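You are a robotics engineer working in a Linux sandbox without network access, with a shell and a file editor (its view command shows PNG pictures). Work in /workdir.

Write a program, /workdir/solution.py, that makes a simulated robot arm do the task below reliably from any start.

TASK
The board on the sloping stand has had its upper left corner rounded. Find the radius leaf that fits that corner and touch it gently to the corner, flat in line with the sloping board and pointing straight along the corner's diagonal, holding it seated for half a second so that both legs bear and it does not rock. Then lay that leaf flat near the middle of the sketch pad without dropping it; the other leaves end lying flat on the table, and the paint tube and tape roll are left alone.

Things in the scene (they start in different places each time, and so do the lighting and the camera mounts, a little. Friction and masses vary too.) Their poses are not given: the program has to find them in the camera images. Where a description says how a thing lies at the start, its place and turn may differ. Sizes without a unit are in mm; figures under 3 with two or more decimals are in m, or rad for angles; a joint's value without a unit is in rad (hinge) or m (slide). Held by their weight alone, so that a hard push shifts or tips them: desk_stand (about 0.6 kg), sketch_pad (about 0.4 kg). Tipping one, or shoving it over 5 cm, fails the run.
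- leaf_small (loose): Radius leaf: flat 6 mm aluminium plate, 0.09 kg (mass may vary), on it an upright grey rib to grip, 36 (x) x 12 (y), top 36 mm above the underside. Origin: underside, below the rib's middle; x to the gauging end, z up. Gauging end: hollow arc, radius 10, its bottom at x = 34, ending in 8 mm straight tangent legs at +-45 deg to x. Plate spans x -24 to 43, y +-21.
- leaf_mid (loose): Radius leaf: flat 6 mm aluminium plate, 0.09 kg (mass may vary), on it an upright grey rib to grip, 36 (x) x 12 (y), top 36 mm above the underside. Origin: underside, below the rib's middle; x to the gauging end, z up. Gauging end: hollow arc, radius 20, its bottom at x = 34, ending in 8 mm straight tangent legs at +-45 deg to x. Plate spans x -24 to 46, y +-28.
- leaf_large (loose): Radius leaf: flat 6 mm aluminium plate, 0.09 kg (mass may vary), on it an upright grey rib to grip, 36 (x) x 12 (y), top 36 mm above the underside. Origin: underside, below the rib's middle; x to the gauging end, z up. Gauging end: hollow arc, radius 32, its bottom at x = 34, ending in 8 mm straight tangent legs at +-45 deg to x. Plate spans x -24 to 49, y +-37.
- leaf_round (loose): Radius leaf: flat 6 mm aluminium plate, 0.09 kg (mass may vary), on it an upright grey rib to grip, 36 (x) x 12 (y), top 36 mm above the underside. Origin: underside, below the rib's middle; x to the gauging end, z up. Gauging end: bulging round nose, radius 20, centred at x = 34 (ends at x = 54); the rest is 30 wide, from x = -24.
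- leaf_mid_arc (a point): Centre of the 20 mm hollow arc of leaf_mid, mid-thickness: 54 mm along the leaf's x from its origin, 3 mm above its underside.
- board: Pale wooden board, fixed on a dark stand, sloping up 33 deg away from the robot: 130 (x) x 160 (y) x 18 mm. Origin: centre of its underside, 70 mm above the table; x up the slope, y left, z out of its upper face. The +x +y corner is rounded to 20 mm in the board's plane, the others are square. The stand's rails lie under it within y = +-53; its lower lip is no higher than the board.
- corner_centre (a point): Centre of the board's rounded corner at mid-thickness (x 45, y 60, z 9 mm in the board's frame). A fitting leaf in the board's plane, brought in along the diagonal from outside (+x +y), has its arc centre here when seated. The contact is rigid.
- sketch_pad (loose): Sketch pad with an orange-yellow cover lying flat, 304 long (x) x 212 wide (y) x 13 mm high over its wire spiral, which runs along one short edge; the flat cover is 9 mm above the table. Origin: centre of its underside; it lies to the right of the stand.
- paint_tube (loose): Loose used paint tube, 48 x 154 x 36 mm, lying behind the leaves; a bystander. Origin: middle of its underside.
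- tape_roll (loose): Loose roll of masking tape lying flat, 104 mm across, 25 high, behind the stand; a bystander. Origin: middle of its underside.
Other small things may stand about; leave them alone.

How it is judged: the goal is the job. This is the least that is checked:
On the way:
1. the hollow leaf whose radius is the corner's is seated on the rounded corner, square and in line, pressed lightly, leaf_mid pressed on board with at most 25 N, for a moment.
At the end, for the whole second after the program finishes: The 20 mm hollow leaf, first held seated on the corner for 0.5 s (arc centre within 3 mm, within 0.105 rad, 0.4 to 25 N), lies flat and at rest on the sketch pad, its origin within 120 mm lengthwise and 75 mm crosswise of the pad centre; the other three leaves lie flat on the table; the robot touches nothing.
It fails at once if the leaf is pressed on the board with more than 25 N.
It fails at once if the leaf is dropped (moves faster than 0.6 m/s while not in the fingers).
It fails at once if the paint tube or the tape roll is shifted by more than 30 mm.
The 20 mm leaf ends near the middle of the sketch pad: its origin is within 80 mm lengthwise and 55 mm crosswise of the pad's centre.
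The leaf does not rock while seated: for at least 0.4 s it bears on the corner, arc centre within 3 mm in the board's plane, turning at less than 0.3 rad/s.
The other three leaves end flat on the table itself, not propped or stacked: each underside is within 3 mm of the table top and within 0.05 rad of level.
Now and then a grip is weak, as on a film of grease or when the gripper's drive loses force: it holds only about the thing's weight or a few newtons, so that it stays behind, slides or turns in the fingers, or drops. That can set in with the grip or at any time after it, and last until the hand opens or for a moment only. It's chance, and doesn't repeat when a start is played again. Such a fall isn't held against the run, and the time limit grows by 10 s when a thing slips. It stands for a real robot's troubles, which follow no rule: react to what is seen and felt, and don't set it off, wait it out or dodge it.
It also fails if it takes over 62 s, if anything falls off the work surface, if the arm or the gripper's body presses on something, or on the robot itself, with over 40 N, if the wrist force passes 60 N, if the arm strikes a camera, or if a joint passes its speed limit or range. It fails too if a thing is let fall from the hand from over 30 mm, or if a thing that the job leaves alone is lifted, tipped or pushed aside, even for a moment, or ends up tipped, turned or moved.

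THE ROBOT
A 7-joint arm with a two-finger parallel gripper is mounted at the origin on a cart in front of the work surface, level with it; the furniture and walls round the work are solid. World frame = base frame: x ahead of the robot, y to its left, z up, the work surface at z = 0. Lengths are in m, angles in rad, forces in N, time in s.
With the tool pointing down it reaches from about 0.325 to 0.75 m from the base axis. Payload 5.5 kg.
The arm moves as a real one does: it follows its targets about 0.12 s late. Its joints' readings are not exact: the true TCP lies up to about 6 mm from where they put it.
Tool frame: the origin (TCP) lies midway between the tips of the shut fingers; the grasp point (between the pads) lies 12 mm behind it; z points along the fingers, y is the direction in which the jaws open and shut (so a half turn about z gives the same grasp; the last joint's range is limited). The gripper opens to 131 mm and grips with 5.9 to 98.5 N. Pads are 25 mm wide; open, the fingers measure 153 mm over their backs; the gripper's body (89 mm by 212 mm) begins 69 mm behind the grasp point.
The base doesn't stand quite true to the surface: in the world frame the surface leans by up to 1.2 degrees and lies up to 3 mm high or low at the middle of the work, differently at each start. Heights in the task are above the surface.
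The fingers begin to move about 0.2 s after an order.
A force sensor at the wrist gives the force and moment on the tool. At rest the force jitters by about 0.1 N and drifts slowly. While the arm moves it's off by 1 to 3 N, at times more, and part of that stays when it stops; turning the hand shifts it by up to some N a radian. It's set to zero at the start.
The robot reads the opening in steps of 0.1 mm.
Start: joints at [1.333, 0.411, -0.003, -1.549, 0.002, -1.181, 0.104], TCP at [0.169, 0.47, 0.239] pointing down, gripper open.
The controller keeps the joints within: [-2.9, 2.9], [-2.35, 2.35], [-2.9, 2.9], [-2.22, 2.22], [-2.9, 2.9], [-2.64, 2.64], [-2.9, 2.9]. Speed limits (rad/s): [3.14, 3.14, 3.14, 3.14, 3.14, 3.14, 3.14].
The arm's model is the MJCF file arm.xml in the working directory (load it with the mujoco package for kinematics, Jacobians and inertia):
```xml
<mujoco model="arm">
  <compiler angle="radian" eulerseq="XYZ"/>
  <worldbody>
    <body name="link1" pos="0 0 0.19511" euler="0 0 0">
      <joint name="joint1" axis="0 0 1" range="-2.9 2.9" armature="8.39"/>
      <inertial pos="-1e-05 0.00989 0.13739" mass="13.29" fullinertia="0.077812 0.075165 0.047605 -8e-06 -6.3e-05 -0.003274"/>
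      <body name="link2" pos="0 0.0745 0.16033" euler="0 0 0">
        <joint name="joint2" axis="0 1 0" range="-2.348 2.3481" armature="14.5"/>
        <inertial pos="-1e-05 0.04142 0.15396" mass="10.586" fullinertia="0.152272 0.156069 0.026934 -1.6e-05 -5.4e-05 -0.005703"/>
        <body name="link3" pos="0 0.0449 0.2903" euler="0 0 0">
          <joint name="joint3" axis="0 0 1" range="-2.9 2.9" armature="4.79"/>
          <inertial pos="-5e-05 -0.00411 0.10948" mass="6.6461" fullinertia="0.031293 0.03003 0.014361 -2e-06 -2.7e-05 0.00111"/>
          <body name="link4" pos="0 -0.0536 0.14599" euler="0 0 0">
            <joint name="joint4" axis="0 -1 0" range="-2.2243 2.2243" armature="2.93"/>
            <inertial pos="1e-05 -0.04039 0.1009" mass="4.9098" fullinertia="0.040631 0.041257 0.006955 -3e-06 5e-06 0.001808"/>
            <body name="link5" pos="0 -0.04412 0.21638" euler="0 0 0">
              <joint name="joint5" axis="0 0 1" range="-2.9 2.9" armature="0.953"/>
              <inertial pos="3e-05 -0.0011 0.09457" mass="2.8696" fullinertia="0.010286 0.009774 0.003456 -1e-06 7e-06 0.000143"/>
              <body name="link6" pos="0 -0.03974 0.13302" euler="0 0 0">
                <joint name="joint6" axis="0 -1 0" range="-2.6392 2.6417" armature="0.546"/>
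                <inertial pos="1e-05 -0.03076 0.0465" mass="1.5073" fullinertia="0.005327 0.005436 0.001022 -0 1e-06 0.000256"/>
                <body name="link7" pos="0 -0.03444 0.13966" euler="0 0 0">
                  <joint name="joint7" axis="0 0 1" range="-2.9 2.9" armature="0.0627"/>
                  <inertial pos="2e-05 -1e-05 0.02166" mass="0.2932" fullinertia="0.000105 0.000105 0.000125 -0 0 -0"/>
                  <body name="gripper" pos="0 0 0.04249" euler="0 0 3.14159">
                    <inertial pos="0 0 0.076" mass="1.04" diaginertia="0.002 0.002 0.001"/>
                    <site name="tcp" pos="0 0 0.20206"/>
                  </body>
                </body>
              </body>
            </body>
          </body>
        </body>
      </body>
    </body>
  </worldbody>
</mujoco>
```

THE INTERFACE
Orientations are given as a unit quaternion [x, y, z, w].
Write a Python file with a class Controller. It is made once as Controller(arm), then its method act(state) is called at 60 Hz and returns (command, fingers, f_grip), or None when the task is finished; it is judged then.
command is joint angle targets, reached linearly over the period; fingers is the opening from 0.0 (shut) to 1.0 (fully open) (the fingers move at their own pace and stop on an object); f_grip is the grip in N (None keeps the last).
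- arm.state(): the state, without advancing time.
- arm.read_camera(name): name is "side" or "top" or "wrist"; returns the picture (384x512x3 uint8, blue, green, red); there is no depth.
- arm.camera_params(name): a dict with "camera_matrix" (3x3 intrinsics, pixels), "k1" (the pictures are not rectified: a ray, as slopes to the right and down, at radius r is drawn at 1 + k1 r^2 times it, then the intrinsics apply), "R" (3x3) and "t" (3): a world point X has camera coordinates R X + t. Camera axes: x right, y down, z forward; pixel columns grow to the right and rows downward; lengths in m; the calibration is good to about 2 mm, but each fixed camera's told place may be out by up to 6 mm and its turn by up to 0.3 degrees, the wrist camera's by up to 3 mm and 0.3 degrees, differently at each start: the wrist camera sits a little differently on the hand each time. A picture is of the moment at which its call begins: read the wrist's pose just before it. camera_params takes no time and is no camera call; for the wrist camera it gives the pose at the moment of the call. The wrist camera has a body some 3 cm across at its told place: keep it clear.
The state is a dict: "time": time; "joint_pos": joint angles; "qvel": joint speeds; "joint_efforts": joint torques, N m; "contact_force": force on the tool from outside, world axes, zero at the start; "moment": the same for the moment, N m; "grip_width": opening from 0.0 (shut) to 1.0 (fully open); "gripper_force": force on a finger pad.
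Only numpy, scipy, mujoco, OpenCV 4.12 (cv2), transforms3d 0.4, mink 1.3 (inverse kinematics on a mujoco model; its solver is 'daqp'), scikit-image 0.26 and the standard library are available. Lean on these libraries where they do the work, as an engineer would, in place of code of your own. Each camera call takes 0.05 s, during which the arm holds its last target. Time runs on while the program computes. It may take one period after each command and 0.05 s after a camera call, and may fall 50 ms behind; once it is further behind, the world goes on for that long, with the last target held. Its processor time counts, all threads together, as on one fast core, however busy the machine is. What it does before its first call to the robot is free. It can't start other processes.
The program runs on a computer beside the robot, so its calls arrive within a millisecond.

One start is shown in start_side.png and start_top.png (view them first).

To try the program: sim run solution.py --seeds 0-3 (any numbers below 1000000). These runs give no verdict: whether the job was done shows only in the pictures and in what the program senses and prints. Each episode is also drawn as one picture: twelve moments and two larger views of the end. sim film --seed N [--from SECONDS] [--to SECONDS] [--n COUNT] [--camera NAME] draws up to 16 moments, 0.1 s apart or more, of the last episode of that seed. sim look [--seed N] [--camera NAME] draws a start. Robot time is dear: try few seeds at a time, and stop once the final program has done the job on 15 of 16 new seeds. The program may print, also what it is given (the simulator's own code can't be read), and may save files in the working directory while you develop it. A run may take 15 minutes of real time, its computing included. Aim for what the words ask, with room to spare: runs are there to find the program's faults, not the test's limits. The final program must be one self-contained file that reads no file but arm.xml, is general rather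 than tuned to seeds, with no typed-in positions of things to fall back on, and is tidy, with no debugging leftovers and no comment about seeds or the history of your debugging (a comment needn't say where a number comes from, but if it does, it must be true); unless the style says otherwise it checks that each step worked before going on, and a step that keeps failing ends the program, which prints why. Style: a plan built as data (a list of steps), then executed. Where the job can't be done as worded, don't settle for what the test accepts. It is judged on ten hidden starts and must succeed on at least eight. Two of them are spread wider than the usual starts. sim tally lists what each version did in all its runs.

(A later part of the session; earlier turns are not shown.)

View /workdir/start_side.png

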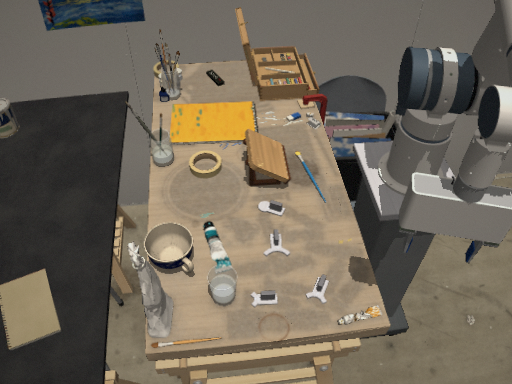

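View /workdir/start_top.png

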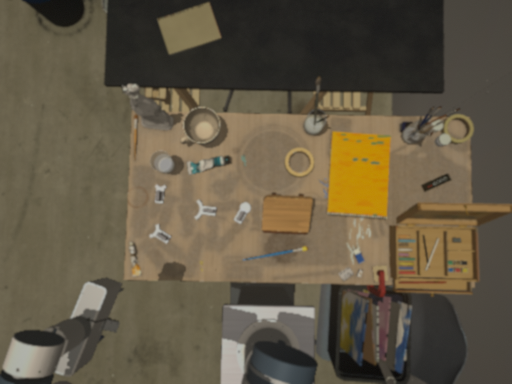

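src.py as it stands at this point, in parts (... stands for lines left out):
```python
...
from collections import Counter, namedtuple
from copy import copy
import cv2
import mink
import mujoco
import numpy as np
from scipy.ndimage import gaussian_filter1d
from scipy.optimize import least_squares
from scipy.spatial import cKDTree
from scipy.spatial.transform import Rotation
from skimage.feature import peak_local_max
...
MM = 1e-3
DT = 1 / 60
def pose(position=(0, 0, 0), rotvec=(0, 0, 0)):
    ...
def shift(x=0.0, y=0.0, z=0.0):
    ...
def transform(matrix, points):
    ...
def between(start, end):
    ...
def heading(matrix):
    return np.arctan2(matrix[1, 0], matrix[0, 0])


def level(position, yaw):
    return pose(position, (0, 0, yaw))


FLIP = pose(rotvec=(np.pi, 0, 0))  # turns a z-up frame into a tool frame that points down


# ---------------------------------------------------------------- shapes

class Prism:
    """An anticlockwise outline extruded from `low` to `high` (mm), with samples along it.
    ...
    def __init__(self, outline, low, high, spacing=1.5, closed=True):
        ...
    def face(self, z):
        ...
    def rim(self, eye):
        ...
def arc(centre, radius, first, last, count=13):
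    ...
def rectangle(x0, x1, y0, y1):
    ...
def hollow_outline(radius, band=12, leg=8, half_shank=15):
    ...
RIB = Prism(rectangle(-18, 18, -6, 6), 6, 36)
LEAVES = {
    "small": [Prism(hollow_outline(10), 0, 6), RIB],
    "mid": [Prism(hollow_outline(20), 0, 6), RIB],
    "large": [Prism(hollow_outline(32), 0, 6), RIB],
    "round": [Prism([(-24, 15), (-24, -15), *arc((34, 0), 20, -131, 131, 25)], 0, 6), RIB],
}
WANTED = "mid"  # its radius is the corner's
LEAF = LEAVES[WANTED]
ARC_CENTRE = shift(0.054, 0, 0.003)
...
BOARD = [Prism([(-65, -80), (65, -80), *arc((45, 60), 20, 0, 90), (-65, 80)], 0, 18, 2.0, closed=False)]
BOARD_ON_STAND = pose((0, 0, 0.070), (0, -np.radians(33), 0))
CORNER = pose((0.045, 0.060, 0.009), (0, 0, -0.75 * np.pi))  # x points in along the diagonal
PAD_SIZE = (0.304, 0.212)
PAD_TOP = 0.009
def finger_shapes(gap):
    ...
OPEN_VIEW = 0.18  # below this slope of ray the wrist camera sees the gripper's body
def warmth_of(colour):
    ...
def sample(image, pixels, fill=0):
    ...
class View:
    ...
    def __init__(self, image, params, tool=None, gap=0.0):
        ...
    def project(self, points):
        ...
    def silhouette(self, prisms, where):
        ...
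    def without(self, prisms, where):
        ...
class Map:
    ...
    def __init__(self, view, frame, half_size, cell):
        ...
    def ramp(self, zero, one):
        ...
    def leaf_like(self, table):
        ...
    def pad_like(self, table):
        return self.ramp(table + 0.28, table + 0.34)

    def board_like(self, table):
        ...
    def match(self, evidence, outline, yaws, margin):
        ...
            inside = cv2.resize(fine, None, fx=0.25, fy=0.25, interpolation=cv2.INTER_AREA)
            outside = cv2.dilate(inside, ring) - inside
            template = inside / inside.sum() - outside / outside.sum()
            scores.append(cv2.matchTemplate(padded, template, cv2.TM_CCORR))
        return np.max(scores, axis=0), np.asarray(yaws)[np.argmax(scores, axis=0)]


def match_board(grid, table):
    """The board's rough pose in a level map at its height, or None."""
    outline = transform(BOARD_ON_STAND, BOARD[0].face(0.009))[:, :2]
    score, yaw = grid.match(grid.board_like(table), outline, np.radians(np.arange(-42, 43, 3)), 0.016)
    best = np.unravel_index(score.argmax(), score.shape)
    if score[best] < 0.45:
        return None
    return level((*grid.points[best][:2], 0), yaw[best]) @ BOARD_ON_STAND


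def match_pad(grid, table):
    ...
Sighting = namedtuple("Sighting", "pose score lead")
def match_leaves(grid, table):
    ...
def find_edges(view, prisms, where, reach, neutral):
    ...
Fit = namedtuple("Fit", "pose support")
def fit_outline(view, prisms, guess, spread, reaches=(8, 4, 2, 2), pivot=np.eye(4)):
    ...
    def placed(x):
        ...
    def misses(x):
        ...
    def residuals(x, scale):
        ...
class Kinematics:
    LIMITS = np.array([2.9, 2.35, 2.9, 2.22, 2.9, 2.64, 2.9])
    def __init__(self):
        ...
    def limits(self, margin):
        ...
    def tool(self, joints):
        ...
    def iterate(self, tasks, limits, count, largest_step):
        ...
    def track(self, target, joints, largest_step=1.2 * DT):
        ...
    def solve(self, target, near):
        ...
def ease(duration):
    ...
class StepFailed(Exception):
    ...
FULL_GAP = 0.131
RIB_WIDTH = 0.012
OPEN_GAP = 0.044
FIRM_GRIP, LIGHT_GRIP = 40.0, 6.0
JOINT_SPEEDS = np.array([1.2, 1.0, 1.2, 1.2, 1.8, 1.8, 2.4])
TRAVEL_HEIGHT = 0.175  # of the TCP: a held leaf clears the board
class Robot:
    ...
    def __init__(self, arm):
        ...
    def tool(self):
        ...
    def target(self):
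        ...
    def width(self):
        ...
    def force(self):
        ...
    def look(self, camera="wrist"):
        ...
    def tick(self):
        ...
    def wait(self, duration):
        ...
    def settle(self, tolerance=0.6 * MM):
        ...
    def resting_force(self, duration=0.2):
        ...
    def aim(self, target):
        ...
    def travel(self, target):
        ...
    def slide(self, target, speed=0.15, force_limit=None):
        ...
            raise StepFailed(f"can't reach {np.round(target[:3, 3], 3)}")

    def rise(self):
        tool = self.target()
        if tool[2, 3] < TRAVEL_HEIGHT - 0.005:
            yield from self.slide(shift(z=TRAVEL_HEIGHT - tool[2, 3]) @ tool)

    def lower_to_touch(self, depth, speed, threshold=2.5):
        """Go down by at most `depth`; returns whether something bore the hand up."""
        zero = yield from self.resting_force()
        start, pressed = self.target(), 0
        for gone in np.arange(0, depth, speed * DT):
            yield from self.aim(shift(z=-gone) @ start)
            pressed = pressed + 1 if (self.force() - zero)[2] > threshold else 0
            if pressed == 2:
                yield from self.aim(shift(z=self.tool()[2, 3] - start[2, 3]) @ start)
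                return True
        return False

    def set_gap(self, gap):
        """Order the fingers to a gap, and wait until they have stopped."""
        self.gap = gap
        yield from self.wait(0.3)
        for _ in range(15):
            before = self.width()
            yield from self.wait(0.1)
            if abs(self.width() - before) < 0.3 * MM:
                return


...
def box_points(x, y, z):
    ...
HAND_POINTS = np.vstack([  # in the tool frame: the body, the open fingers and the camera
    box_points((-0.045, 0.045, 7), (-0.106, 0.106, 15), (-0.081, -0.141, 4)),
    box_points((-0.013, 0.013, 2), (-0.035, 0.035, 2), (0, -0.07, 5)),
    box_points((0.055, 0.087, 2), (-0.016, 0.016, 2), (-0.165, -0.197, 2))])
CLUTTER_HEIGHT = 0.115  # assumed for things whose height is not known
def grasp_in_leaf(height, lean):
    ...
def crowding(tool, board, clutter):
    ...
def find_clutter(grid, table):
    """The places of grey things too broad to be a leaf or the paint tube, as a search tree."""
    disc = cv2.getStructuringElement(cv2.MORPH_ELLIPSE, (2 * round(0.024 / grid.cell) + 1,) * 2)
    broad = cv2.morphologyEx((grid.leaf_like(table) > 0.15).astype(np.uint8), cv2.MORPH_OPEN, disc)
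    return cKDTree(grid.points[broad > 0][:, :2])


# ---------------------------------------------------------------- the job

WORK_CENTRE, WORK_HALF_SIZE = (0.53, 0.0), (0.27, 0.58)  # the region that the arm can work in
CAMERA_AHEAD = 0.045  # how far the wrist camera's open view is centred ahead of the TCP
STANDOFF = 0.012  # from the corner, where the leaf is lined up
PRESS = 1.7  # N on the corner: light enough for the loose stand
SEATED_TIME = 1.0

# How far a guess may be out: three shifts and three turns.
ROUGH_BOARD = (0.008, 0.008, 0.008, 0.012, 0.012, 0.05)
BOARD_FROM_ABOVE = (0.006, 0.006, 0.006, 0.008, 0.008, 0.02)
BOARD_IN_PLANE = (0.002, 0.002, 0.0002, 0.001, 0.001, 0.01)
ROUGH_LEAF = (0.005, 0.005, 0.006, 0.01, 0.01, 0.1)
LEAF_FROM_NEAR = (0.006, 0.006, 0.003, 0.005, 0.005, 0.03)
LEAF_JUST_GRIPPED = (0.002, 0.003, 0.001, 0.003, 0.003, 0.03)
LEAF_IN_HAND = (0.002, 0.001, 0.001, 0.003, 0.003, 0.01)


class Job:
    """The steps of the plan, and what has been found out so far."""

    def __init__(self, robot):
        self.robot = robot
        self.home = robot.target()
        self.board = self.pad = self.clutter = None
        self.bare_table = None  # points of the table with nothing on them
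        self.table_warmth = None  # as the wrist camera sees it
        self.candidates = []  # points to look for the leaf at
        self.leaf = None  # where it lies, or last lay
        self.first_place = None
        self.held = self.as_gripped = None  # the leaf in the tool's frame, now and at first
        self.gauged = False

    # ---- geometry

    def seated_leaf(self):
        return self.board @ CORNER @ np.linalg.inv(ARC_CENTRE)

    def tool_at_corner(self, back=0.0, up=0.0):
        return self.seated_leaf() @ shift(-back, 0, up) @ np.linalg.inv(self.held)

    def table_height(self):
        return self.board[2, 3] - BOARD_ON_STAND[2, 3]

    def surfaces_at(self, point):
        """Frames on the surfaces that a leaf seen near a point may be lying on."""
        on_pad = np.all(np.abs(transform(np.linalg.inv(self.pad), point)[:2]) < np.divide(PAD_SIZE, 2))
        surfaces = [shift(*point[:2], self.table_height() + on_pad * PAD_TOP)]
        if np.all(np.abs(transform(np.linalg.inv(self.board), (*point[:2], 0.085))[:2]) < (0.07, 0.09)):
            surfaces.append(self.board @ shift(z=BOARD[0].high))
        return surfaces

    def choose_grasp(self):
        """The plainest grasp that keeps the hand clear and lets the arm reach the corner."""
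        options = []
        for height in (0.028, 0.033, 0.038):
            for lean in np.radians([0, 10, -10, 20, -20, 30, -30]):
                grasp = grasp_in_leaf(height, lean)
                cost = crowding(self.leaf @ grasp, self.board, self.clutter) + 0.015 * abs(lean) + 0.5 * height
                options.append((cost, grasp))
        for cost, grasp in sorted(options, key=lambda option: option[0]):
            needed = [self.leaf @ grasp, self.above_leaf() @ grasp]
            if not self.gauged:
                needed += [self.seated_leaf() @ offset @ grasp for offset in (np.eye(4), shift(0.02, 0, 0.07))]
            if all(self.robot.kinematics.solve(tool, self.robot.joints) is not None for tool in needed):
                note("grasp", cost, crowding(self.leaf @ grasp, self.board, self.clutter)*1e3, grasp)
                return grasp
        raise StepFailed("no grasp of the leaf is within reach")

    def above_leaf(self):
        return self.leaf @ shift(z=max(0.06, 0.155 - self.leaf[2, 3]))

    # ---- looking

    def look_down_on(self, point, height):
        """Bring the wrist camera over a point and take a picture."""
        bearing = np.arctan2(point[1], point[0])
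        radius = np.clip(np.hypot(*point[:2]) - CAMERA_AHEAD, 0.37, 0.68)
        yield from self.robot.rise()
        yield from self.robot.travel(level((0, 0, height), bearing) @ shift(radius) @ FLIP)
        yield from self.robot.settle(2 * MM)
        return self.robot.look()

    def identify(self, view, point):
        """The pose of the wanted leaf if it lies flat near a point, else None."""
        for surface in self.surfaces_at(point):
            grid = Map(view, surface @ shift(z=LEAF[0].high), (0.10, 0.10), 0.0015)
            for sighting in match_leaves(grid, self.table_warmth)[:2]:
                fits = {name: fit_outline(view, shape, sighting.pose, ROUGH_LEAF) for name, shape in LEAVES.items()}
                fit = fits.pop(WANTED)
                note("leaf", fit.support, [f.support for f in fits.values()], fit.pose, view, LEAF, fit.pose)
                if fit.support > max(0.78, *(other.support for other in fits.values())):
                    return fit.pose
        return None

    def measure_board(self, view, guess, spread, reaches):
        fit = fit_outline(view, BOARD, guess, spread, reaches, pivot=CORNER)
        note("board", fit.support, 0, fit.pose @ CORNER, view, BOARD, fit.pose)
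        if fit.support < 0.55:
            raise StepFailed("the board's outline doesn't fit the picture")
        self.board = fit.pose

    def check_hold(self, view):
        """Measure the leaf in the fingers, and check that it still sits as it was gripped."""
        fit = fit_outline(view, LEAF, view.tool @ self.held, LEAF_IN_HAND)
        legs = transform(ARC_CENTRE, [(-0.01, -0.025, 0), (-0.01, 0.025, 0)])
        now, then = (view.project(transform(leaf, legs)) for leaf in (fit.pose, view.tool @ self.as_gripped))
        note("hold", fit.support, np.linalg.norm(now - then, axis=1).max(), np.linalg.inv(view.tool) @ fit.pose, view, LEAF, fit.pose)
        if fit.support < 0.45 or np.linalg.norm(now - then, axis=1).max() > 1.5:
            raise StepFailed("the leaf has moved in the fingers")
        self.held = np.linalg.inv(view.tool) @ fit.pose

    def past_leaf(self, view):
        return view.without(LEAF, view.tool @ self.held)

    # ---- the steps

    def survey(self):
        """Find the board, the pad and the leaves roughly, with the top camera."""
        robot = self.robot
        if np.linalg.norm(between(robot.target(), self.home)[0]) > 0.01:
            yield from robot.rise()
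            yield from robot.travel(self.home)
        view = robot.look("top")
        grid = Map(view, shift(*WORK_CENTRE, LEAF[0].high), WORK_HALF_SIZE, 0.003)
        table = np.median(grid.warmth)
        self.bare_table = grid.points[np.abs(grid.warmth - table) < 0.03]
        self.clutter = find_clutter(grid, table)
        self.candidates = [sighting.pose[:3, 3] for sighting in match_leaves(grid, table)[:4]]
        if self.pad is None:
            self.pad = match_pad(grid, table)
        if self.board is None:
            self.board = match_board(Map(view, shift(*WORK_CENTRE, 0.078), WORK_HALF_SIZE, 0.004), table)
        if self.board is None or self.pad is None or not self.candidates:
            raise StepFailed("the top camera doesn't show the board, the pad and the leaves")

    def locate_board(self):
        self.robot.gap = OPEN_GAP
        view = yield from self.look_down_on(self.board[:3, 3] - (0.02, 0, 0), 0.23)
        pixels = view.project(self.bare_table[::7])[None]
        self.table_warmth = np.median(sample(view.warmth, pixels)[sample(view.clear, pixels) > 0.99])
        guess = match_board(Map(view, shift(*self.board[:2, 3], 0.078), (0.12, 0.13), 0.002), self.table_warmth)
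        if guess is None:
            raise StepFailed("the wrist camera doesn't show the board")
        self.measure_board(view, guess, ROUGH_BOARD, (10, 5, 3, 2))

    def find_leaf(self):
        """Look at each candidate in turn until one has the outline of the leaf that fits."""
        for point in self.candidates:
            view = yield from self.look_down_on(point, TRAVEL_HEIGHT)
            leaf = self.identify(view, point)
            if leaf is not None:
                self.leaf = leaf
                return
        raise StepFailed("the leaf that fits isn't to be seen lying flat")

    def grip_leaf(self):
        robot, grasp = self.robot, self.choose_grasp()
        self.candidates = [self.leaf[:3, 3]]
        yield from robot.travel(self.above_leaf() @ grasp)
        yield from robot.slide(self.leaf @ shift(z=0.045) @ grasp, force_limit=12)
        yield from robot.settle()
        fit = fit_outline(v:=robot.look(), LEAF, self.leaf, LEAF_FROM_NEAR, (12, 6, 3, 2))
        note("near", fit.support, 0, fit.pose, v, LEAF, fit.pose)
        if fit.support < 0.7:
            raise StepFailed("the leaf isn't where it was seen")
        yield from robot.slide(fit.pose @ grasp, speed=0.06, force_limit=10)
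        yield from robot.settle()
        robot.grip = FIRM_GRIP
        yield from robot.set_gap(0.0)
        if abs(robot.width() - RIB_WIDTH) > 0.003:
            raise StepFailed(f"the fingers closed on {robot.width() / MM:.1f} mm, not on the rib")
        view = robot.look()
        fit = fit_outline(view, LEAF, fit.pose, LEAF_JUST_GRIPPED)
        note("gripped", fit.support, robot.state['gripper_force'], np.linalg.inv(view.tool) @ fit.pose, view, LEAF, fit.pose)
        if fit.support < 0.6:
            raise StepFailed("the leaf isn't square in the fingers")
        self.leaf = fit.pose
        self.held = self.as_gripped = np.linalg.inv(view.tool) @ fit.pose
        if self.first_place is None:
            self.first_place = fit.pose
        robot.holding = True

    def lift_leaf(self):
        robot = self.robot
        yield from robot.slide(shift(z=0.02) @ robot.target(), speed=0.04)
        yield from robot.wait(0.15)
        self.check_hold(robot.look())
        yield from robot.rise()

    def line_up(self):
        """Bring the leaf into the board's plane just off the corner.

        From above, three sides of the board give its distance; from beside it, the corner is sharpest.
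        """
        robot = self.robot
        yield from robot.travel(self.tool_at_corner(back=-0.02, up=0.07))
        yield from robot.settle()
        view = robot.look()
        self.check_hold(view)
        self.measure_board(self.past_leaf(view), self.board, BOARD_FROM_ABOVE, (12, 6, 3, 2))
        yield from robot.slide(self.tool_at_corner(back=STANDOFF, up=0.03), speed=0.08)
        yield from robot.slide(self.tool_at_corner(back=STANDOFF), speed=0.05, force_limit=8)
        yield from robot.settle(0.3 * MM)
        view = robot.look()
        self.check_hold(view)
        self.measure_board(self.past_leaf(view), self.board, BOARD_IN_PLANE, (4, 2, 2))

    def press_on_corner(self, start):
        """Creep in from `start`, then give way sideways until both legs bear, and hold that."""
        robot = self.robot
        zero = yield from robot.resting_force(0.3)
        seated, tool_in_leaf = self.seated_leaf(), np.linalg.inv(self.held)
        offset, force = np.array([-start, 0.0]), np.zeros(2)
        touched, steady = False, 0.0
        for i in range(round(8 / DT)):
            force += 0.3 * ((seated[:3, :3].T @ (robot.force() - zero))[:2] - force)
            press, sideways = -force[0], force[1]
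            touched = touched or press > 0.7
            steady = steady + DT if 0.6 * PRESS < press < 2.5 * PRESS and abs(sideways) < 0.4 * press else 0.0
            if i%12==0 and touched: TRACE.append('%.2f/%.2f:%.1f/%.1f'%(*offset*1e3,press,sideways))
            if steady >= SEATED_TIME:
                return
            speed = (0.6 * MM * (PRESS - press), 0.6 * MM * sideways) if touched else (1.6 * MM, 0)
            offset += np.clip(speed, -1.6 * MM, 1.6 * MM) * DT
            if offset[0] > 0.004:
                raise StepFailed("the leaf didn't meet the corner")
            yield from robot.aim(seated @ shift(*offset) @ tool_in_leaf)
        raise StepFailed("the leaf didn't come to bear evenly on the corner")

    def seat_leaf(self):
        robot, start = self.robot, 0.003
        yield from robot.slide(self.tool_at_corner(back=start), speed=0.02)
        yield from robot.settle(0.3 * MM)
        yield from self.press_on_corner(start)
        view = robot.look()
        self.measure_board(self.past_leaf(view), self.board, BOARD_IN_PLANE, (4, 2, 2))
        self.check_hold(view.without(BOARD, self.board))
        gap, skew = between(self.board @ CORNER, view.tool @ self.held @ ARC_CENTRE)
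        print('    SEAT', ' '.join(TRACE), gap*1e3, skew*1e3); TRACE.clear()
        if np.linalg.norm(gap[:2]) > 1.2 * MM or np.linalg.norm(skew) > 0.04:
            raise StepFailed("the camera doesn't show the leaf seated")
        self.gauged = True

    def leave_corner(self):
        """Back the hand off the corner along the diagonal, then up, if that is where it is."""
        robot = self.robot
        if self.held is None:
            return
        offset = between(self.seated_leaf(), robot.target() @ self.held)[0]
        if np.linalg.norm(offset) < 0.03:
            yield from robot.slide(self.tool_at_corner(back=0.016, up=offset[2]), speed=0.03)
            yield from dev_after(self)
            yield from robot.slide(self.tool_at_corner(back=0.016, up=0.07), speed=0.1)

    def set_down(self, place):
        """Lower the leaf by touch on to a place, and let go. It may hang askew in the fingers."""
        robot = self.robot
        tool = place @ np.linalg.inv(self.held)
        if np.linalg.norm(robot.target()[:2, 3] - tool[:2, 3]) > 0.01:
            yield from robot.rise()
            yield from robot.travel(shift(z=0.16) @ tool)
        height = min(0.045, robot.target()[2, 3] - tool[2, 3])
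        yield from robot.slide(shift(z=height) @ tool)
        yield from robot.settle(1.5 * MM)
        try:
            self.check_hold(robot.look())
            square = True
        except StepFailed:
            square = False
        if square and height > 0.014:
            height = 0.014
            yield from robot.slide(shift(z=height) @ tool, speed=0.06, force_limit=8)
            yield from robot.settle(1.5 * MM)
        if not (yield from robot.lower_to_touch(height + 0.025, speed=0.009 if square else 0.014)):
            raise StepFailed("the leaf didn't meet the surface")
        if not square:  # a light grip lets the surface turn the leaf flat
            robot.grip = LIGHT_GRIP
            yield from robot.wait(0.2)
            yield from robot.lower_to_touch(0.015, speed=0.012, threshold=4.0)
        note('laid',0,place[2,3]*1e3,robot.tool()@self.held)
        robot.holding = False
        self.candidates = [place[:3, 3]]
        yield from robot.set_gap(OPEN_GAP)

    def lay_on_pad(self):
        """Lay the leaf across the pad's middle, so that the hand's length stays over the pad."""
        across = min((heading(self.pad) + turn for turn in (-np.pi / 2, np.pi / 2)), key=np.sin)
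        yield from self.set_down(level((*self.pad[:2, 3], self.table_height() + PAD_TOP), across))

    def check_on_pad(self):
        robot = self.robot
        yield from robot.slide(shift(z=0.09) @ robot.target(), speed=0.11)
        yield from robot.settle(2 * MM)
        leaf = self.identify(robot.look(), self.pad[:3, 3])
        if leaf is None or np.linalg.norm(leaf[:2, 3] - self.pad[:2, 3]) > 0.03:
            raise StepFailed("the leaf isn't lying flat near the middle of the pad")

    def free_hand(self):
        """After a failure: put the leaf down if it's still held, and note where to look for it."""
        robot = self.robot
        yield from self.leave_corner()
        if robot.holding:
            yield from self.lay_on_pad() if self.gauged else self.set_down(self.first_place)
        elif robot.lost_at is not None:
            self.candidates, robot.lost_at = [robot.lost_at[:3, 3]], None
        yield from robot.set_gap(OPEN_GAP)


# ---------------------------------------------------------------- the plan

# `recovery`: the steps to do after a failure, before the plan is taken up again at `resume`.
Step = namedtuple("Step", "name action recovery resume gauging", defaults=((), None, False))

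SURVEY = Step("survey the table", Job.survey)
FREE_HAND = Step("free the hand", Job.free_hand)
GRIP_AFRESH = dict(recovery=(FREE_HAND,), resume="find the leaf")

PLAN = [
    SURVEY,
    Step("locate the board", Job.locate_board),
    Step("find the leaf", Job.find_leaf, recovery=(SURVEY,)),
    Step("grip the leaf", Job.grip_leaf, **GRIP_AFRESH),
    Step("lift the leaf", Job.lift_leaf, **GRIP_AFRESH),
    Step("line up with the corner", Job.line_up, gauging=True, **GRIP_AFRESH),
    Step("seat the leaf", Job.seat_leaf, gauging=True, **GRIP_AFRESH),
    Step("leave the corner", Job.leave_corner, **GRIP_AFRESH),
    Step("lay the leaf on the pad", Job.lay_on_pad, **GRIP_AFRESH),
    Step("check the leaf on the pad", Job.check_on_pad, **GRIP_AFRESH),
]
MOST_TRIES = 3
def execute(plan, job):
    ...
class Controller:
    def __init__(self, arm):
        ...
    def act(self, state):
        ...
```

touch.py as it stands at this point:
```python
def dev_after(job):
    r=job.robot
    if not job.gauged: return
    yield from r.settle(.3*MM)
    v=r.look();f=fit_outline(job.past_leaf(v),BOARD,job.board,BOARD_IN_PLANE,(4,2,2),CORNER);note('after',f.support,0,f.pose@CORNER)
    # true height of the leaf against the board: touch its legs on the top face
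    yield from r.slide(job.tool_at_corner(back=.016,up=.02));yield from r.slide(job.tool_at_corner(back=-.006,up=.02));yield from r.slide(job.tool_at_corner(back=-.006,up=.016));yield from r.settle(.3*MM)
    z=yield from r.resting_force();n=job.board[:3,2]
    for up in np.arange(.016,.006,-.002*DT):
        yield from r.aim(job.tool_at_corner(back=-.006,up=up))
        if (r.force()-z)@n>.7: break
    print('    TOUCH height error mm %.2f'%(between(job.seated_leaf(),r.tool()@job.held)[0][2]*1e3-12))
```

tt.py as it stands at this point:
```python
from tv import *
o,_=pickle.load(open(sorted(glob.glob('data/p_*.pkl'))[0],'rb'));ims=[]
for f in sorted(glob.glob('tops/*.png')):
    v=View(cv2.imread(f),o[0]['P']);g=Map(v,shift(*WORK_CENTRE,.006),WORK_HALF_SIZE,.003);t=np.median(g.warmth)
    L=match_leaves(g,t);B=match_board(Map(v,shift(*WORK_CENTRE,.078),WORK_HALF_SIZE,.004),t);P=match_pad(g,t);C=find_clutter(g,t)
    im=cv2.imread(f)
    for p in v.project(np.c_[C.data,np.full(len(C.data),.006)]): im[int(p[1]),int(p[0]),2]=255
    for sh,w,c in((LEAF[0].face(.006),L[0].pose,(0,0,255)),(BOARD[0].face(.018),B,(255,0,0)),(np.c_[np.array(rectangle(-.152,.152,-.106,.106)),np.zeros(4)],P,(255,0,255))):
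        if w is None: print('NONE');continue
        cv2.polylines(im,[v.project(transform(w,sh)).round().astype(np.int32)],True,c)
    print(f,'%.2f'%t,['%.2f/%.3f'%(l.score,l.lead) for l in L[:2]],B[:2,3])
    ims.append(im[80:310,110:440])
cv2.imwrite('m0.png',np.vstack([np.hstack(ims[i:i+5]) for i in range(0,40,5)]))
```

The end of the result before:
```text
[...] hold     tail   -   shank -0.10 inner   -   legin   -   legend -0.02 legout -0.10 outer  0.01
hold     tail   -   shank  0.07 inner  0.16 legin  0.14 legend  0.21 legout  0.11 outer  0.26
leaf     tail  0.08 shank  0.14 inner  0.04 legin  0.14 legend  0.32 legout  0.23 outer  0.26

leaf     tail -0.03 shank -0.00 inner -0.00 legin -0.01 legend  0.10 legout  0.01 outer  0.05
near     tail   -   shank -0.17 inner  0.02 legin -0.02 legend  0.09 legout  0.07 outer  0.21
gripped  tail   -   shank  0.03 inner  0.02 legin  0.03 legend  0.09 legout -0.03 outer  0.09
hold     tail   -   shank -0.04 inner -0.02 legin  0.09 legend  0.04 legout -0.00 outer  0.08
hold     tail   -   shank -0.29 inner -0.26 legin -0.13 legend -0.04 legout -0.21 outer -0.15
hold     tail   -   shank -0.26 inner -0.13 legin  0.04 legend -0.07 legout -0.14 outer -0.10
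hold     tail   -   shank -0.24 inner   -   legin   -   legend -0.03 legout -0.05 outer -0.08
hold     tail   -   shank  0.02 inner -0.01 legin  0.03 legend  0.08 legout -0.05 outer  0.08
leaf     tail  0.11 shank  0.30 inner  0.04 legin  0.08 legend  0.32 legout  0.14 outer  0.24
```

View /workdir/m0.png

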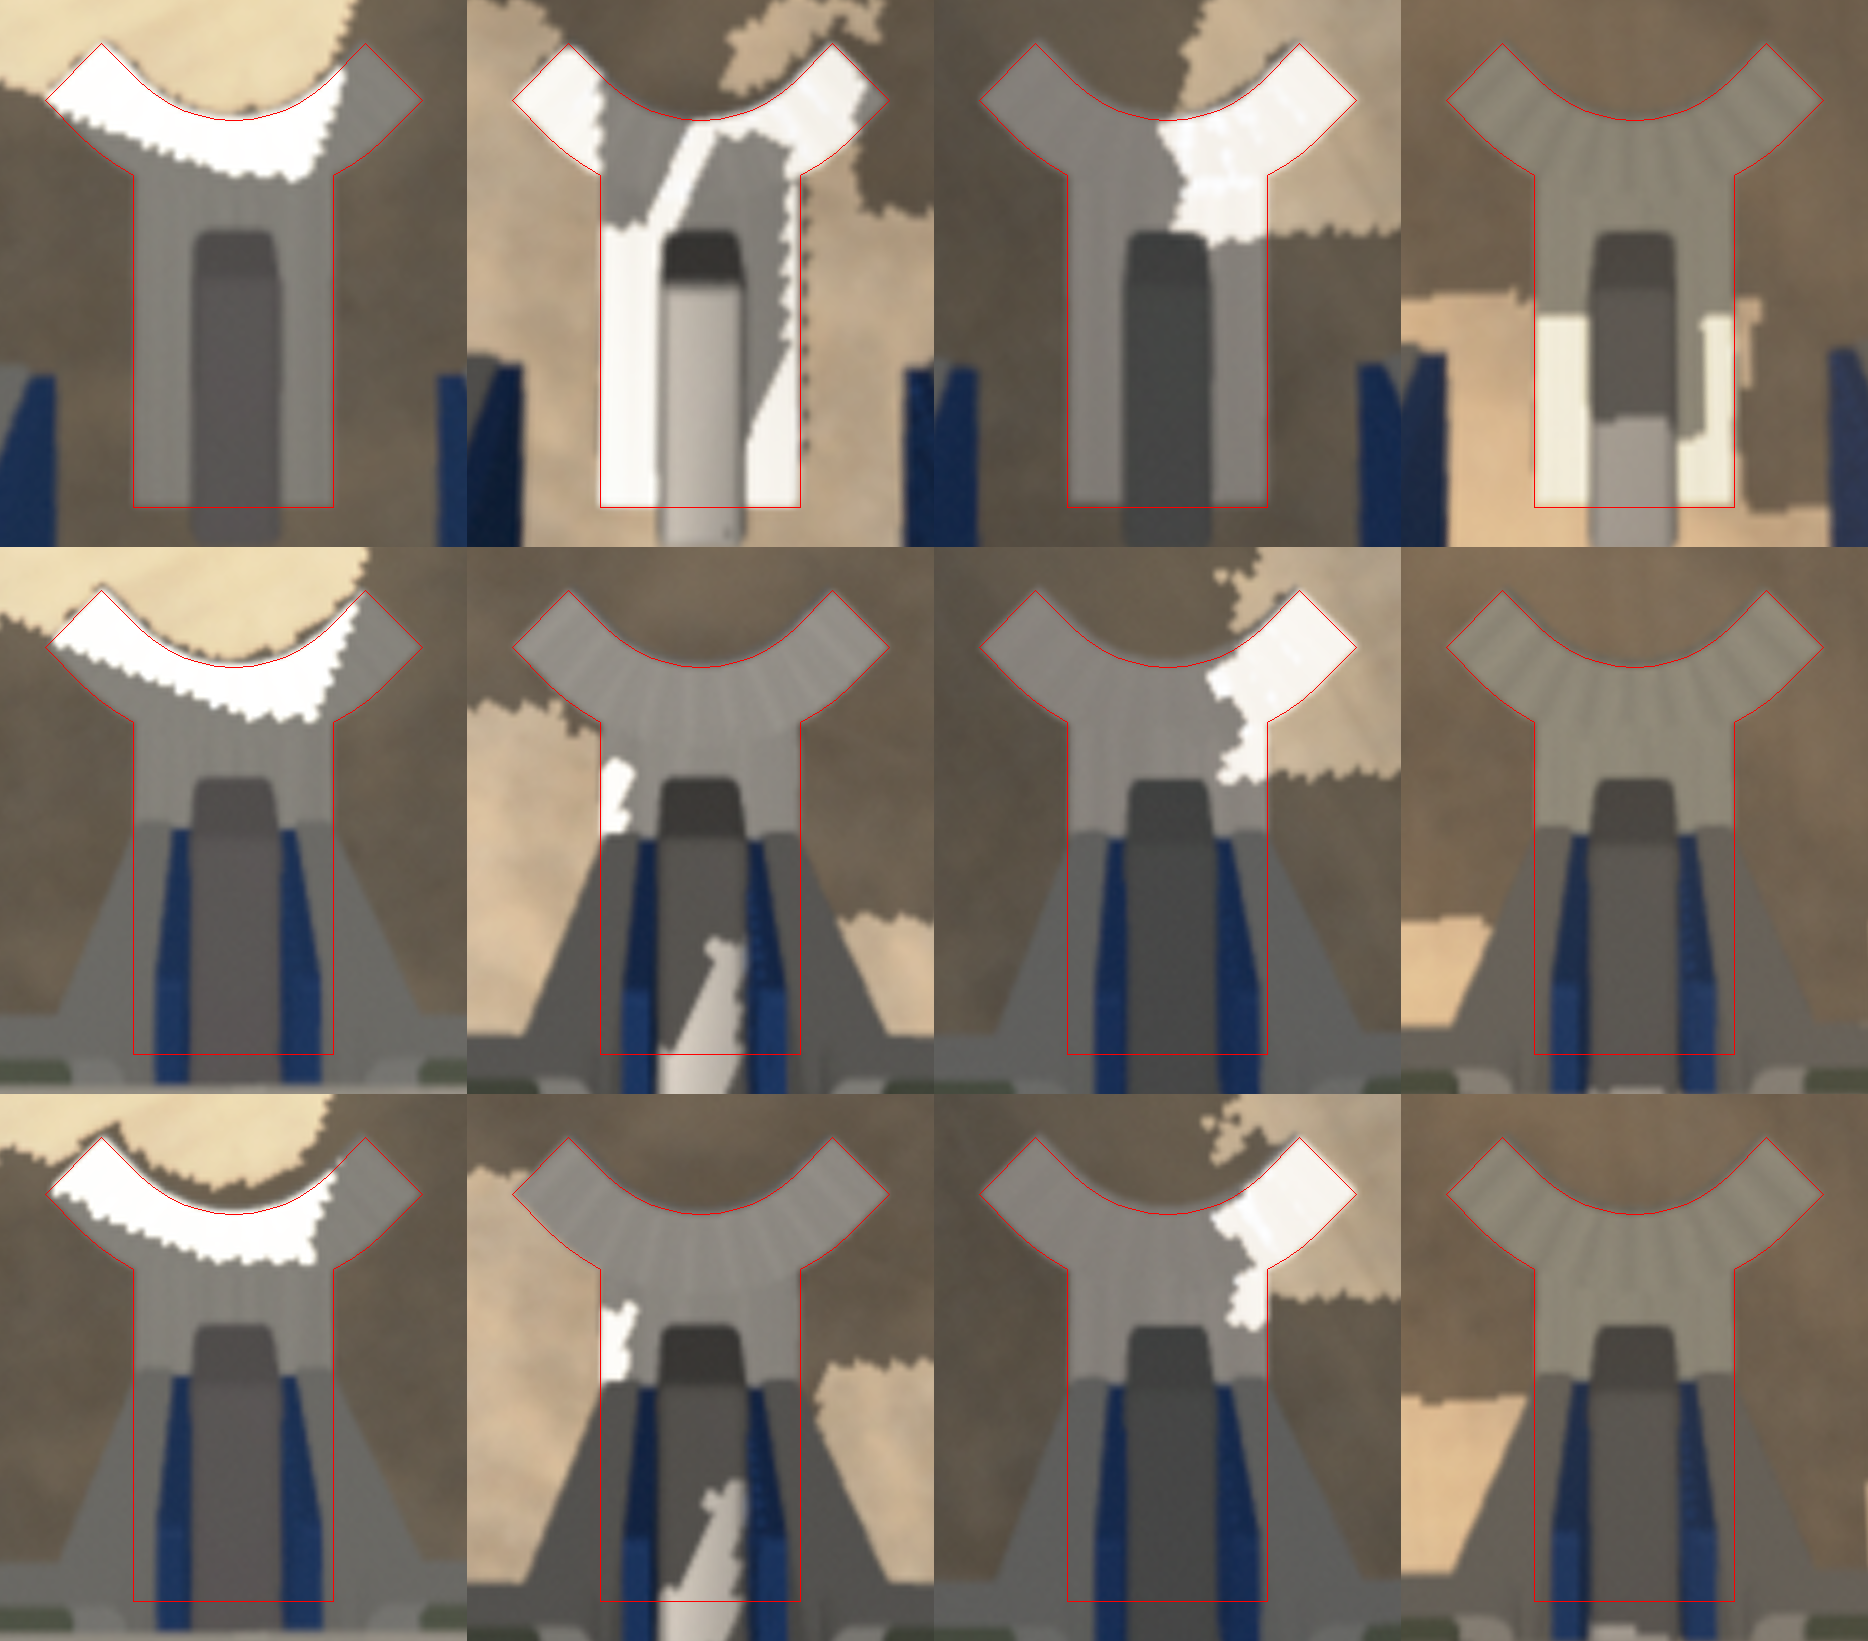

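```bash
cd /workdir; python - <<'E'
s=open('src.py').read()
def rep(a,b):
    global s
    assert s.count(a)==1,(s.count(a),a); s=s.replace(a,b)
rep("self.ramp(table + 0.28, table + 0.34)","self.ramp(table + 0.32, table + 0.38)")
rep('''def match_board(grid, table):
    """The board's rough pose in a level map at its height, or None."""''','''def match_board(grid, table, pad):
    """The board's rough pose in a level map at its height, to the left of the pad, or None."""''')
rep("grid.match(grid.board_like(table), outline, np.radians(np.arange(-42, 43, 3)), 0.016)\n","grid.match(grid.board_like(table), outline, np.radians(np.arange(-42, 43, 3)), 0.016)\n    score[grid.points[..., 1] < pad[1, 3]] = 0\n")
rep('''        if self.pad is None:
            self.pad = match_pad(grid, table)
        if self.board is None:
            self.board = match_board(Map(view, shift(*WORK_CENTRE, 0.078), WORK_HALF_SIZE, 0.004), table)
''','''        if self.board is None:
            self.pad = match_pad(grid, table)
            if self.pad is not None:
                self.board = match_board(Map(view, shift(*WORK_CENTRE, 0.078), WORK_HALF_SIZE, 0.004), table, self.pad)
''')
rep("if self.board is None or self.pad is None or not","if self.board is None or not")
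rep("        guess = match_board(Map(view, shift(*self.board[:2, 3], 0.078), (0.12, 0.13), 0.002), self.table_warmth)\n","        grid = Map(view, shift(*self.board[:2, 3], 0.078), (0.12, 0.13), 0.002)\n        guess = match_board(grid, self.table_warmth, self.pad)\n")
rep('''    def measure_board(self, view, guess, spread, reaches):
        fit = fit_outline(view, BOARD, guess, spread, reaches, pivot=CORNER)
''','''    def measure_board(self, view, guesses, spread, reaches):
        fits = (fit_outline(view, BOARD, guess, spread, reaches, pivot=CORNER) for guess in guesses)
        fit = max(fits, key=lambda fit: fit.support)
''')
rep("        self.measure_board(view, guess, ROUGH_BOARD, (10, 5, 3, 2))","        # Several starts, because the stand's feet show beyond the upper side and can pass for it.\n        self.measure_board(view, [shift(x) @ guess for x in (0, -0.008, -0.016)], ROUGH_BOARD, (10, 5, 3, 2))")
s=s.replace("self.past_leaf(view), self.board,","self.past_leaf(view), [self.board],")
rep("(0.028, 0.033, 0.038)","(0.027, 0.032, 0.036)")
a=s.index("    def lower_to_touch");b=s.index("    def set_gap")
s=s[:a]+'''    def touch(self, direction, depth, speed, threshold):
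        """Move by at most `depth` until something pushes back; returns the tool's pose then, or None."""
        zero = yield from self.resting_force()
        start, pressed = self.target(), 0
        for gone in np.arange(0, depth, speed * DT):
            yield from self.aim(pose(gone * direction) @ start)
            pressed = pressed + 1 if (zero - self.force()) @ direction > threshold else 0
            if pressed == 2:
                tool = self.tool()
                yield from self.aim(pose((tool - start)[:3, 3] @ direction * direction) @ start)
                return tool
        return None

'''+s[b:]
rep("FLIP = pose","DOWN = np.array([0.0, 0.0, -1.0])\nFLIP = pose")
rep("if not (yield from robot.lower_to_touch(height + 0.025, speed=0.009 if square else 0.014)):","if (yield from robot.touch(DOWN, height + 0.025, 0.008 if square else 0.014, threshold=2.0)) is None:")
rep("robot.lower_to_touch(0.015, speed=0.012, threshold=4.0)","robot.touch(DOWN, 0.015, 0.012, threshold=4.0)")
a=s.index("    def line_up");b=s.index("    def press_on_corner")
s=s[:a]+'''    def carry_to_board(self):
        """Bring the leaf over the corner, parallel to the board, and measure the board from there."""
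        robot = self.robot
        yield from robot.travel(self.tool_at_corner(back=-0.02, up=0.07))
        yield from robot.settle()
        view = robot.look()
        self.check_hold(view)
        self.measure_board(self.past_leaf(view), [self.board], BOARD_FROM_ABOVE, (12, 6, 3, 2))

    def touch_off(self):
        """Touch the leaf lightly on the board's face: the camera judges depth to some mm only."""
        robot = self.robot
        yield from robot.slide(self.tool_at_corner(back=-0.008, up=ON_FACE + 0.009), speed=0.06, force_limit=8)
        yield from robot.settle()
        tool = yield from robot.touch(-self.board[:3, 2], 0.015, 0.0035, threshold=1.1)
        if tool is None:
            raise StepFailed("the leaf didn't meet the board's face")
        error = between(self.seated_leaf(), tool @ self.held)[0][2] - ON_FACE
        print('    touch-off error %.2f' % (error * 1e3))
        self.board = self.board @ shift(z=error)
        yield from robot.slide(self.tool_at_corner(back=-0.008, up=ON_FACE + 0.005), speed=0.01)

    def line_up(self):
        """Bring the leaf into the board's plane just off the corner, and measure the corner from there."""
        robot = self.robot
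        yield from robot.slide(self.tool_at_corner(back=STANDOFF, up=ON_FACE + 0.005), speed=0.03)
        yield from robot.slide(self.tool_at_corner(back=STANDOFF), speed=0.025, force_limit=8)
        yield from robot.settle(0.3 * MM)
        view = robot.look()
        self.check_hold(view)
        self.measure_board(self.past_leaf(view), [self.board], BOARD_IN_PLANE, (4, 2, 2))

'''+s[b:]
rep("STANDOFF = 0.012","ON_FACE = 0.012  # how far above its seat a leaf lying on the board's face is\nSTANDOFF = 0.012")
rep("back=start), speed=0.02)","back=start), speed=0.012)")
rep('''        if np.linalg.norm(offset) < 0.03:
            yield from robot.slide(self.tool_at_corner(back=0.016, up=offset[2]), speed=0.03)
            yield from dev_after(self)
            yield from robot.slide(self.tool_at_corner(back=0.016, up=0.07), speed=0.1)''','''        if np.linalg.norm(offset) < 0.03:
            # Slowly at first: a brisk start makes the hand swing and nudge the stand.
            yield from robot.slide(self.tool_at_corner(back=0.003 - offset[0], up=offset[2]), speed=0.004)
            yield from robot.slide(self.tool_at_corner(back=0.016, up=offset[2]), speed=0.022)
            yield from dev_after(self)
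            yield from robot.slide(self.tool_at_corner(back=0.016, up=0.07), speed=0.08)''')
rep('''    Step("line up with''','''    Step("carry the leaf to the board", Job.carry_to_board, gauging=True, **GRIP_AFRESH),
    Step("touch off on the board's face", Job.touch_off, gauging=True, **GRIP_AFRESH),
    Step("line up with''')
open('src.py','w').write(s)
t=open('touch.py').read().replace("back=.016,up=.02))","back=.016,up=.018),.02)").replace("back=-.006,up=.02));","back=-.008,up=.018),.02);").replace("yield from r.slide(job.tool_at_corner(back=-.006,up=.016));","").replace("-.006","-.008").replace("np.arange(.016","np.arange(.018")
open('touch.py','w').write(t)
E
sed -i 's/.004),t);P=match_pad(g,t)/.004),t,match_pad(g,t));P=match_pad(g,t)/' tt.py; python tt.py | awk '{print $1,$(NF-2),$(NF-1),$NF}' | grep -E "NONE|127|-0\.[2-9]"; cat src.py devtail.py touch.py > dev.py; sim run dev.py --seeds 1-4
```

```text
tops/127.png [ 0.542 -0.024]
seed 1: ran (40.32 s, 0.28 s of it while the program computed)
  peaks (forces smoothed over 0.04 s; joint_speed as a share of its limit): {'wrist_N': 5.37, 'joint_speed': 0.76}
  printed:
    0.0 survey the table
    0.0 locate the board
        board 0.990 0 [559.99  55.39 101.08] [  24.53   22.55 -120.56]
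    2.2 find the leaf
        leaf 1.000 [0.7  0.62 0.57] [332.98 340.55   3.86] [  0.06  -0.06 176.29]
    3.8 grip the leaf
        grasp 0.013 0.0 [ 3. -0. 15.] [180.   0.   0.]
        near 0.993 0 [338.22 336.31   4.04] [  0.06  -0.14 176.1 ]
        gripped 1.000 39.93 [-3.07 -2.68 14.63] [-179.99    0.02    0.09]
    8.8 lift the leaf
        hold 1.000 0.09 [-3.06 -2.77 14.51] [-179.99    0.03    0.16]
    10.5 carry the leaf to the board
        hold 1.000 0.25 [-3.03 -2.6  13.95] [-179.98    0.04    0.08]
        board 0.970 0 [563.96  52.57 103.28] [  24.29   22.71 -120.81]
    14.2 touch off on the board's face
        touch-off error 2.56
    18.0 line up with the corner
        hold 0.927 0.28 [-2.91 -2.54 14.05] [-179.98    0.03    0.02]
        board 0.984 0 [561.92  52.11 104.98] [  24.25   22.75 -120.91]
    19.6 seat the leaf
        board 1.000 0 [562.11  51.74 105.07] [  24.22   22.78 -120.98]
        hold 1.000 0.21 [-2.95 -2.63 14.14] [-179.98    0.03    0.11]
        SEAT 0.13/0.02:1.0/0.6 0.17/0.09:1.7/0.5 0.14/0.14:2.2/0.4 0.07/0.18:2.3/0.3 0.00/0.22:2.3/0.3 -0.07/0.25:2.4/0.3 [-0.48 -0.13 -0.13] [ 0.46  0.7  -0.39]
    23.9 leave the corner
        after 0.976 0 [560.82  52.11 104.29] [  24.46   22.53 -120.36]
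        TOUCH height error mm 0.80
    31.9 lay the leaf on the pad
        hold 1.000 0.43 [-3.01 -2.63 13.78] [-179.98    0.04    0.21]
        laid 0.000 11.76 [ 556.62 -273.69   12.3 ] [  0.01  -0.02 -90.89]
    37.8 check the leaf on the pad
        leaf 0.975 [0.64 0.56 0.57] [ 557.26 -272.75    8.65] [ -0.02   0.16 -90.53]
    Done: the leaf was seated on the corner and lies on the pad.
    data/r_1799217910766527367.pkl
seed 2: ran (37.83 s, 0.29 s of it while the program computed)
  peaks (forces smoothed over 0.04 s; joint_speed as a share of its limit): {'wrist_N': 5.68, 'joint_speed': 0.75}
  printed:
    0.0 survey the table
    0.0 locate the board
        board 0.990 0 [507.6   86.63 100.83] [  24.13   23.52 -140.45]
    2.0 find the leaf
        leaf 1.000 [0.67 0.6  0.57] [375.56 418.17   3.97] [ -0.01  -0.02 -67.44]
    3.4 grip the leaf
        grasp 0.013 0.0 [ 3. -0. 15.] [180.   0.   0.]
        near 1.000 0 [375.99 422.74   4.21] [  0.05   0.02 -67.13]
        gripped 1.000 39.98 [-2.9  -0.09 15.02] [179.99   0.     0.19]
    7.6 lift the leaf
        hold 1.000 0.19 [-2.83 -0.06 15.05] [179.99  -0.     0.25]
    9.2 carry the leaf to the board
        hold 1.000 0.13 [-2.92 -0.09 14.68] [179.99  -0.     0.2 ]
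        board 0.985 0 [511.75  89.27 100.6 ] [  23.71   23.74 -140.89]
    11.0 touch off on the board's face
        touch-off error 2.92
    14.7 line up with the corner
        hold 0.976 0.05 [-2.88 -0.09 14.9 ] [179.98  -0.01   0.22]
        board 0.976 0 [509.98  89.51 102.93] [  23.69   23.76 -140.94]
    16.3 seat the leaf
        board 0.973 0 [509.97  89.06 102.96] [  23.67   23.78 -140.98]
        hold 0.932 0.11 [-2.88 -0.17 15.03] [179.98  -0.01   0.21]
        SEAT 0.07/0.03:1.1/0.5 0.12/0.10:1.6/0.7 0.11/0.18:1.9/0.5 0.06/0.23:2.2/0.3 0.00/0.25:2.2/0.1 -0.07/0.25:2.3/-0.1 -0.13/0.25:2.0/-0.0 [-0.42 -0.08 -0.18] [-0.02  0.61  0.42]
    20.8 leave the corner
        after 0.903 0 [508.74  89.36 102.15] [  23.88   23.57 -140.47]
        TOUCH height error mm 0.57
    28.3 lay the leaf on the pad
        hold 1.000 0.16 [-2.99 -0.03 15.34] [179.98  -0.02   0.18]
        laid 0.000 8.38 [ 559.39 -202.44    5.15] [  0.03  -0.04 -94.43]
    35.4 check the leaf on the pad
        leaf 0.969 [0.65 0.54 0.52] [ 559.88 -202.06    3.43] [  0.05   0.51 -94.41]
    Done: the leaf was seated on the corner and lies on the pad.
    data/r_1799217911703833001.pkl
seed 3: ran (65.53 s, 0.35 s of it while the program computed)
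  peaks (forces smoothed over 0.04 s; joint_speed as a share of its limit): {'wrist_N': 12.2, 'joint_speed': 0.76}
  printed:
    0.0 survey the table
    0.0 locate the board
        board 0.950 0 [598.47  82.57 100.91] [  25.7    22.26 -129.28]
    2.1 find the leaf
        leaf 0.994 [0.68 0.6  0.57] [428.36 398.7   -1.25] [   0.06    0.02 -115.27]
    3.5 grip the leaf
        grasp 0.013 0.0 [ 3. -0. 15.] [180.   0.   0.]
        near 1.000 0 [430.44 398.24   0.06] [   0.19    0.02 -115.21]
        gripped 1.000 39.99 [-2.67 -0.68 14.67] [180.     0.01  -0.08]
    8.3 lift the leaf
        hold 0.976 0.31 [-2.63 -0.67 14.5 ] [179.99   0.     0.13]
    10.0 carry the leaf to the board
        hold 0.988 0.21 [-2.63 -0.53 14.76] [-179.99   -0.01   -0.26]
        board 0.893 0 [599.4   81.65  99.81] [  25.73   22.74 -129.59]
    12.1 touch off on the board's face
        touch-off error -1.62
    16.9 line up with the corner
        hold 0.512 5.83 [ 1.24 -0.43 14.02] [-180.      0.03   -0.09]
    18.6 s: 'line up with the corner' failed: the leaf has moved in the fingers
    18.6 free the hand
        hold 0.466 6.11 [ 1.45 -0.53 13.66] [-180.      0.04   -0.17]
        laid 0.000 0.39 [431.53 397.94   0.9 ] [   0.23    0.06 -115.13]
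    27.9 find the leaf
        leaf 1.000 [0.69 0.6  0.58] [429.65 398.34  -1.64] [   0.06    0.   -115.48]
    31.2 grip the leaf
        grasp 0.013 0.0 [ 3. -0. 15.] [180.   0.   0.]
        near 0.993 0 [431.88 397.87  -0.09] [   0.19   -0.03 -115.3 ]
        gripped 0.988 39.99 [-2.65 -0.65 14.6 ] [-180.      0.     -0.13]
    36.0 lift the leaf
        hold 0.963 0.27 [-2.64 -0.77 14.54] [180.    -0.     0.17]
    37.7 carry the leaf to the board
        hold 1.000 0.11 [-2.72 -0.62 14.83] [-179.99   -0.02   -0.23]
        board 0.885 0 [599.25  81.61 100.07] [  25.85   22.97 -129.48]
    39.8 touch off on the board's face
        touch-off error 5.63
    42.6 line up with the corner
        hold 0.915 0.4 [-2.67 -0.63 15.22] [-179.99   -0.03    0.03]
        board 0.921 0 [595.06  81.   104.03] [  25.84   22.99 -129.51]
    44.2 seat the leaf
        board 0.947 0 [595.02  80.52 104.  ] [  25.82   23.02 -129.56]
        hold 1.000 0.38 [-2.79 -0.54 15.48] [-179.98   -0.03   -0.1 ]
        SEAT -0.26/0.01:1.1/0.5 -0.20/0.11:1.5/0.9 -0.20/0.20:2.0/0.6 -0.25/0.26:2.3/0.3 -0.33/0.28:2.1/0.1 -0.37/0.30:2.0/0.1 -0.41/0.31:2.1/0.1 [-1.09 -0.   -0.32] [0.27 0.76 2.64]
    48.6 leave the corner
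        after 0.960 0 [593.96  80.39 103.29] [  26.01   22.8  -129.08]
        TOUCH height error mm 0.26
    56.4 lay the leaf on the pad
        hold 0.988 0.37 [-2.85 -0.7  15.05] [-179.98   -0.02    0.11]
        laid 0.000 10.77 [ 543.82 -264.1     8.24] [  0.02  -0.03 -93.2 ]
    63.1 check the leaf on the pad
        leaf 0.932 [0.62 0.54 0.54] [ 544.88 -264.09    7.72] [  0.25   0.03 -93.  ]
    Done: the leaf was seated on the corner and lies on the pad.
    data/r_1799217971595375866.pkl
seed 4: stopped at 62.00 s: out of time (62.0 s, 0.51 s of it while the program computed)
  peaks (forces smoothed over 0.04 s; joint_speed as a share of its limit): {'wrist_N': 7.22, 'joint_speed': 0.75}
  printed:
    0.0 survey the table
    0.0 locate the board
        board 0.975 0 [721.3   -9.05 101.78] [  25.02   22.19 -140.3 ]
    2.3 find the leaf
        leaf 0.987 [0.69 0.61 0.58] [536.76 260.81  -0.01] [   0.08    0.02 -117.51]
    3.6 grip the leaf
        grasp 0.013 0.0 [ 3. -0. 15.] [180.   0.   0.]
        near 1.000 0 [538.02 259.71   0.45] [   0.04   -0.09 -117.57]
        gripped 1.000 39.94 [-2.61 -0.57 14.39] [179.98   0.01  -0.06]
    8.2 lift the leaf
        hold 1.000 0.13 [-2.48 -0.58 13.93] [179.98   0.02  -0.05]
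    9.9 carry the leaf to the board
        hold 0.756 0.15 [-2.5  -0.59 13.89] [179.98   0.02  -0.08]
        board 0.924 0 [722.64 -10.21 100.89] [  24.73   22.44 -140.54]
    11.5 touch off on the board's face
        touch-off error 2.92
    15.2 line up with the corner
        hold 0.390 0.34 [-2.45 -0.37 14.05] [179.98   0.01  -0.17]
    16.8 s: 'line up with the corner' failed: the leaf has moved in the fingers
    16.8 free the hand
        hold 1.000 0.19 [-2.46 -0.57 13.57] [179.98   0.02  -0.09]
        laid 0.000 1.15 [538.48 259.29   1.96] [   0.03   -0.09 -117.51]
    24.7 find the leaf
        leaf 1.000 [0.73 0.63 0.59] [537.53 261.05   0.9 ] [  -0.01    0.02 -117.64]
    27.9 grip the leaf
        grasp 0.013 0.0 [ 3. -0. 15.] [180.   0.   0.]
        near 0.987 0 [538.63 259.65   1.24] [  -0.07   -0.09 -117.54]
        gripped 1.000 39.96 [-2.66 -0.56 14.58] [179.99   0.01  -0.07]
    32.4 lift the leaf
        hold 1.000 0.06 [-2.6  -0.57 14.31] [179.99   0.01  -0.06]
    34.1 carry the leaf to the board
        hold 0.768 0.18 [-2.71 -0.51 14.52] [179.99   0.01  -0.19]
        board 0.924 0 [722.42 -10.11 101.37] [  24.59   22.52 -140.52]
    35.6 touch off on the board's face
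        touch-off error 2.33
    39.4 line up with the corner
        hold 0.378 0.27 [-2.62 -0.27 14.59] [179.99  -0.    -0.32]
    41.0 s: 'line up with the corner' failed: the leaf has moved in the fingers
    41.0 free the hand
        hold 1.000 0.08 [-2.62 -0.54 14.37] [179.99   0.01  -0.13]
        laid 0.000 1.15 [538.47 259.2    1.88] [   0.03   -0.09 -117.58]
    48.8 find the leaf
        leaf 1.000 [0.74 0.63 0.59] [537.59 260.98   0.61] [   0.02    0.03 -117.78]
    52.0 grip the leaf
        grasp 0.013 0.0 [ 3. -0. 15.] [180.   0.   0.]
        near 0.981 0 [538.7  259.6    1.05] [  -0.05   -0.09 -117.64]
        gripped 1.000 39.96 [-2.66 -0.54 14.47] [179.99   0.01  -0.09]
    56.5 lift the leaf
        hold 1.000 0.11 [-2.65 -0.57 14.23] [179.99   0.02  -0.09]
    58.2 carry the leaf to the board
        hold 0.780 0.12 [-2.7  -0.45 14.44] [179.99   0.01  -0.19]
        board 0.916 0 [722.45 -10.23 101.66] [  24.43   22.67 -140.57]
    59.7 touch off on the board's face
seed 1 drawn, picture: /workdir/pics/film_16_1.png
seed 2 drawn, picture: /workdir/pics/film_16_2.png
seed 3 drawn, picture: /workdir/pics/film_16_3.png
seed 4 drawn, picture: /workdir/pics/film_16_4.png
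4 run
```

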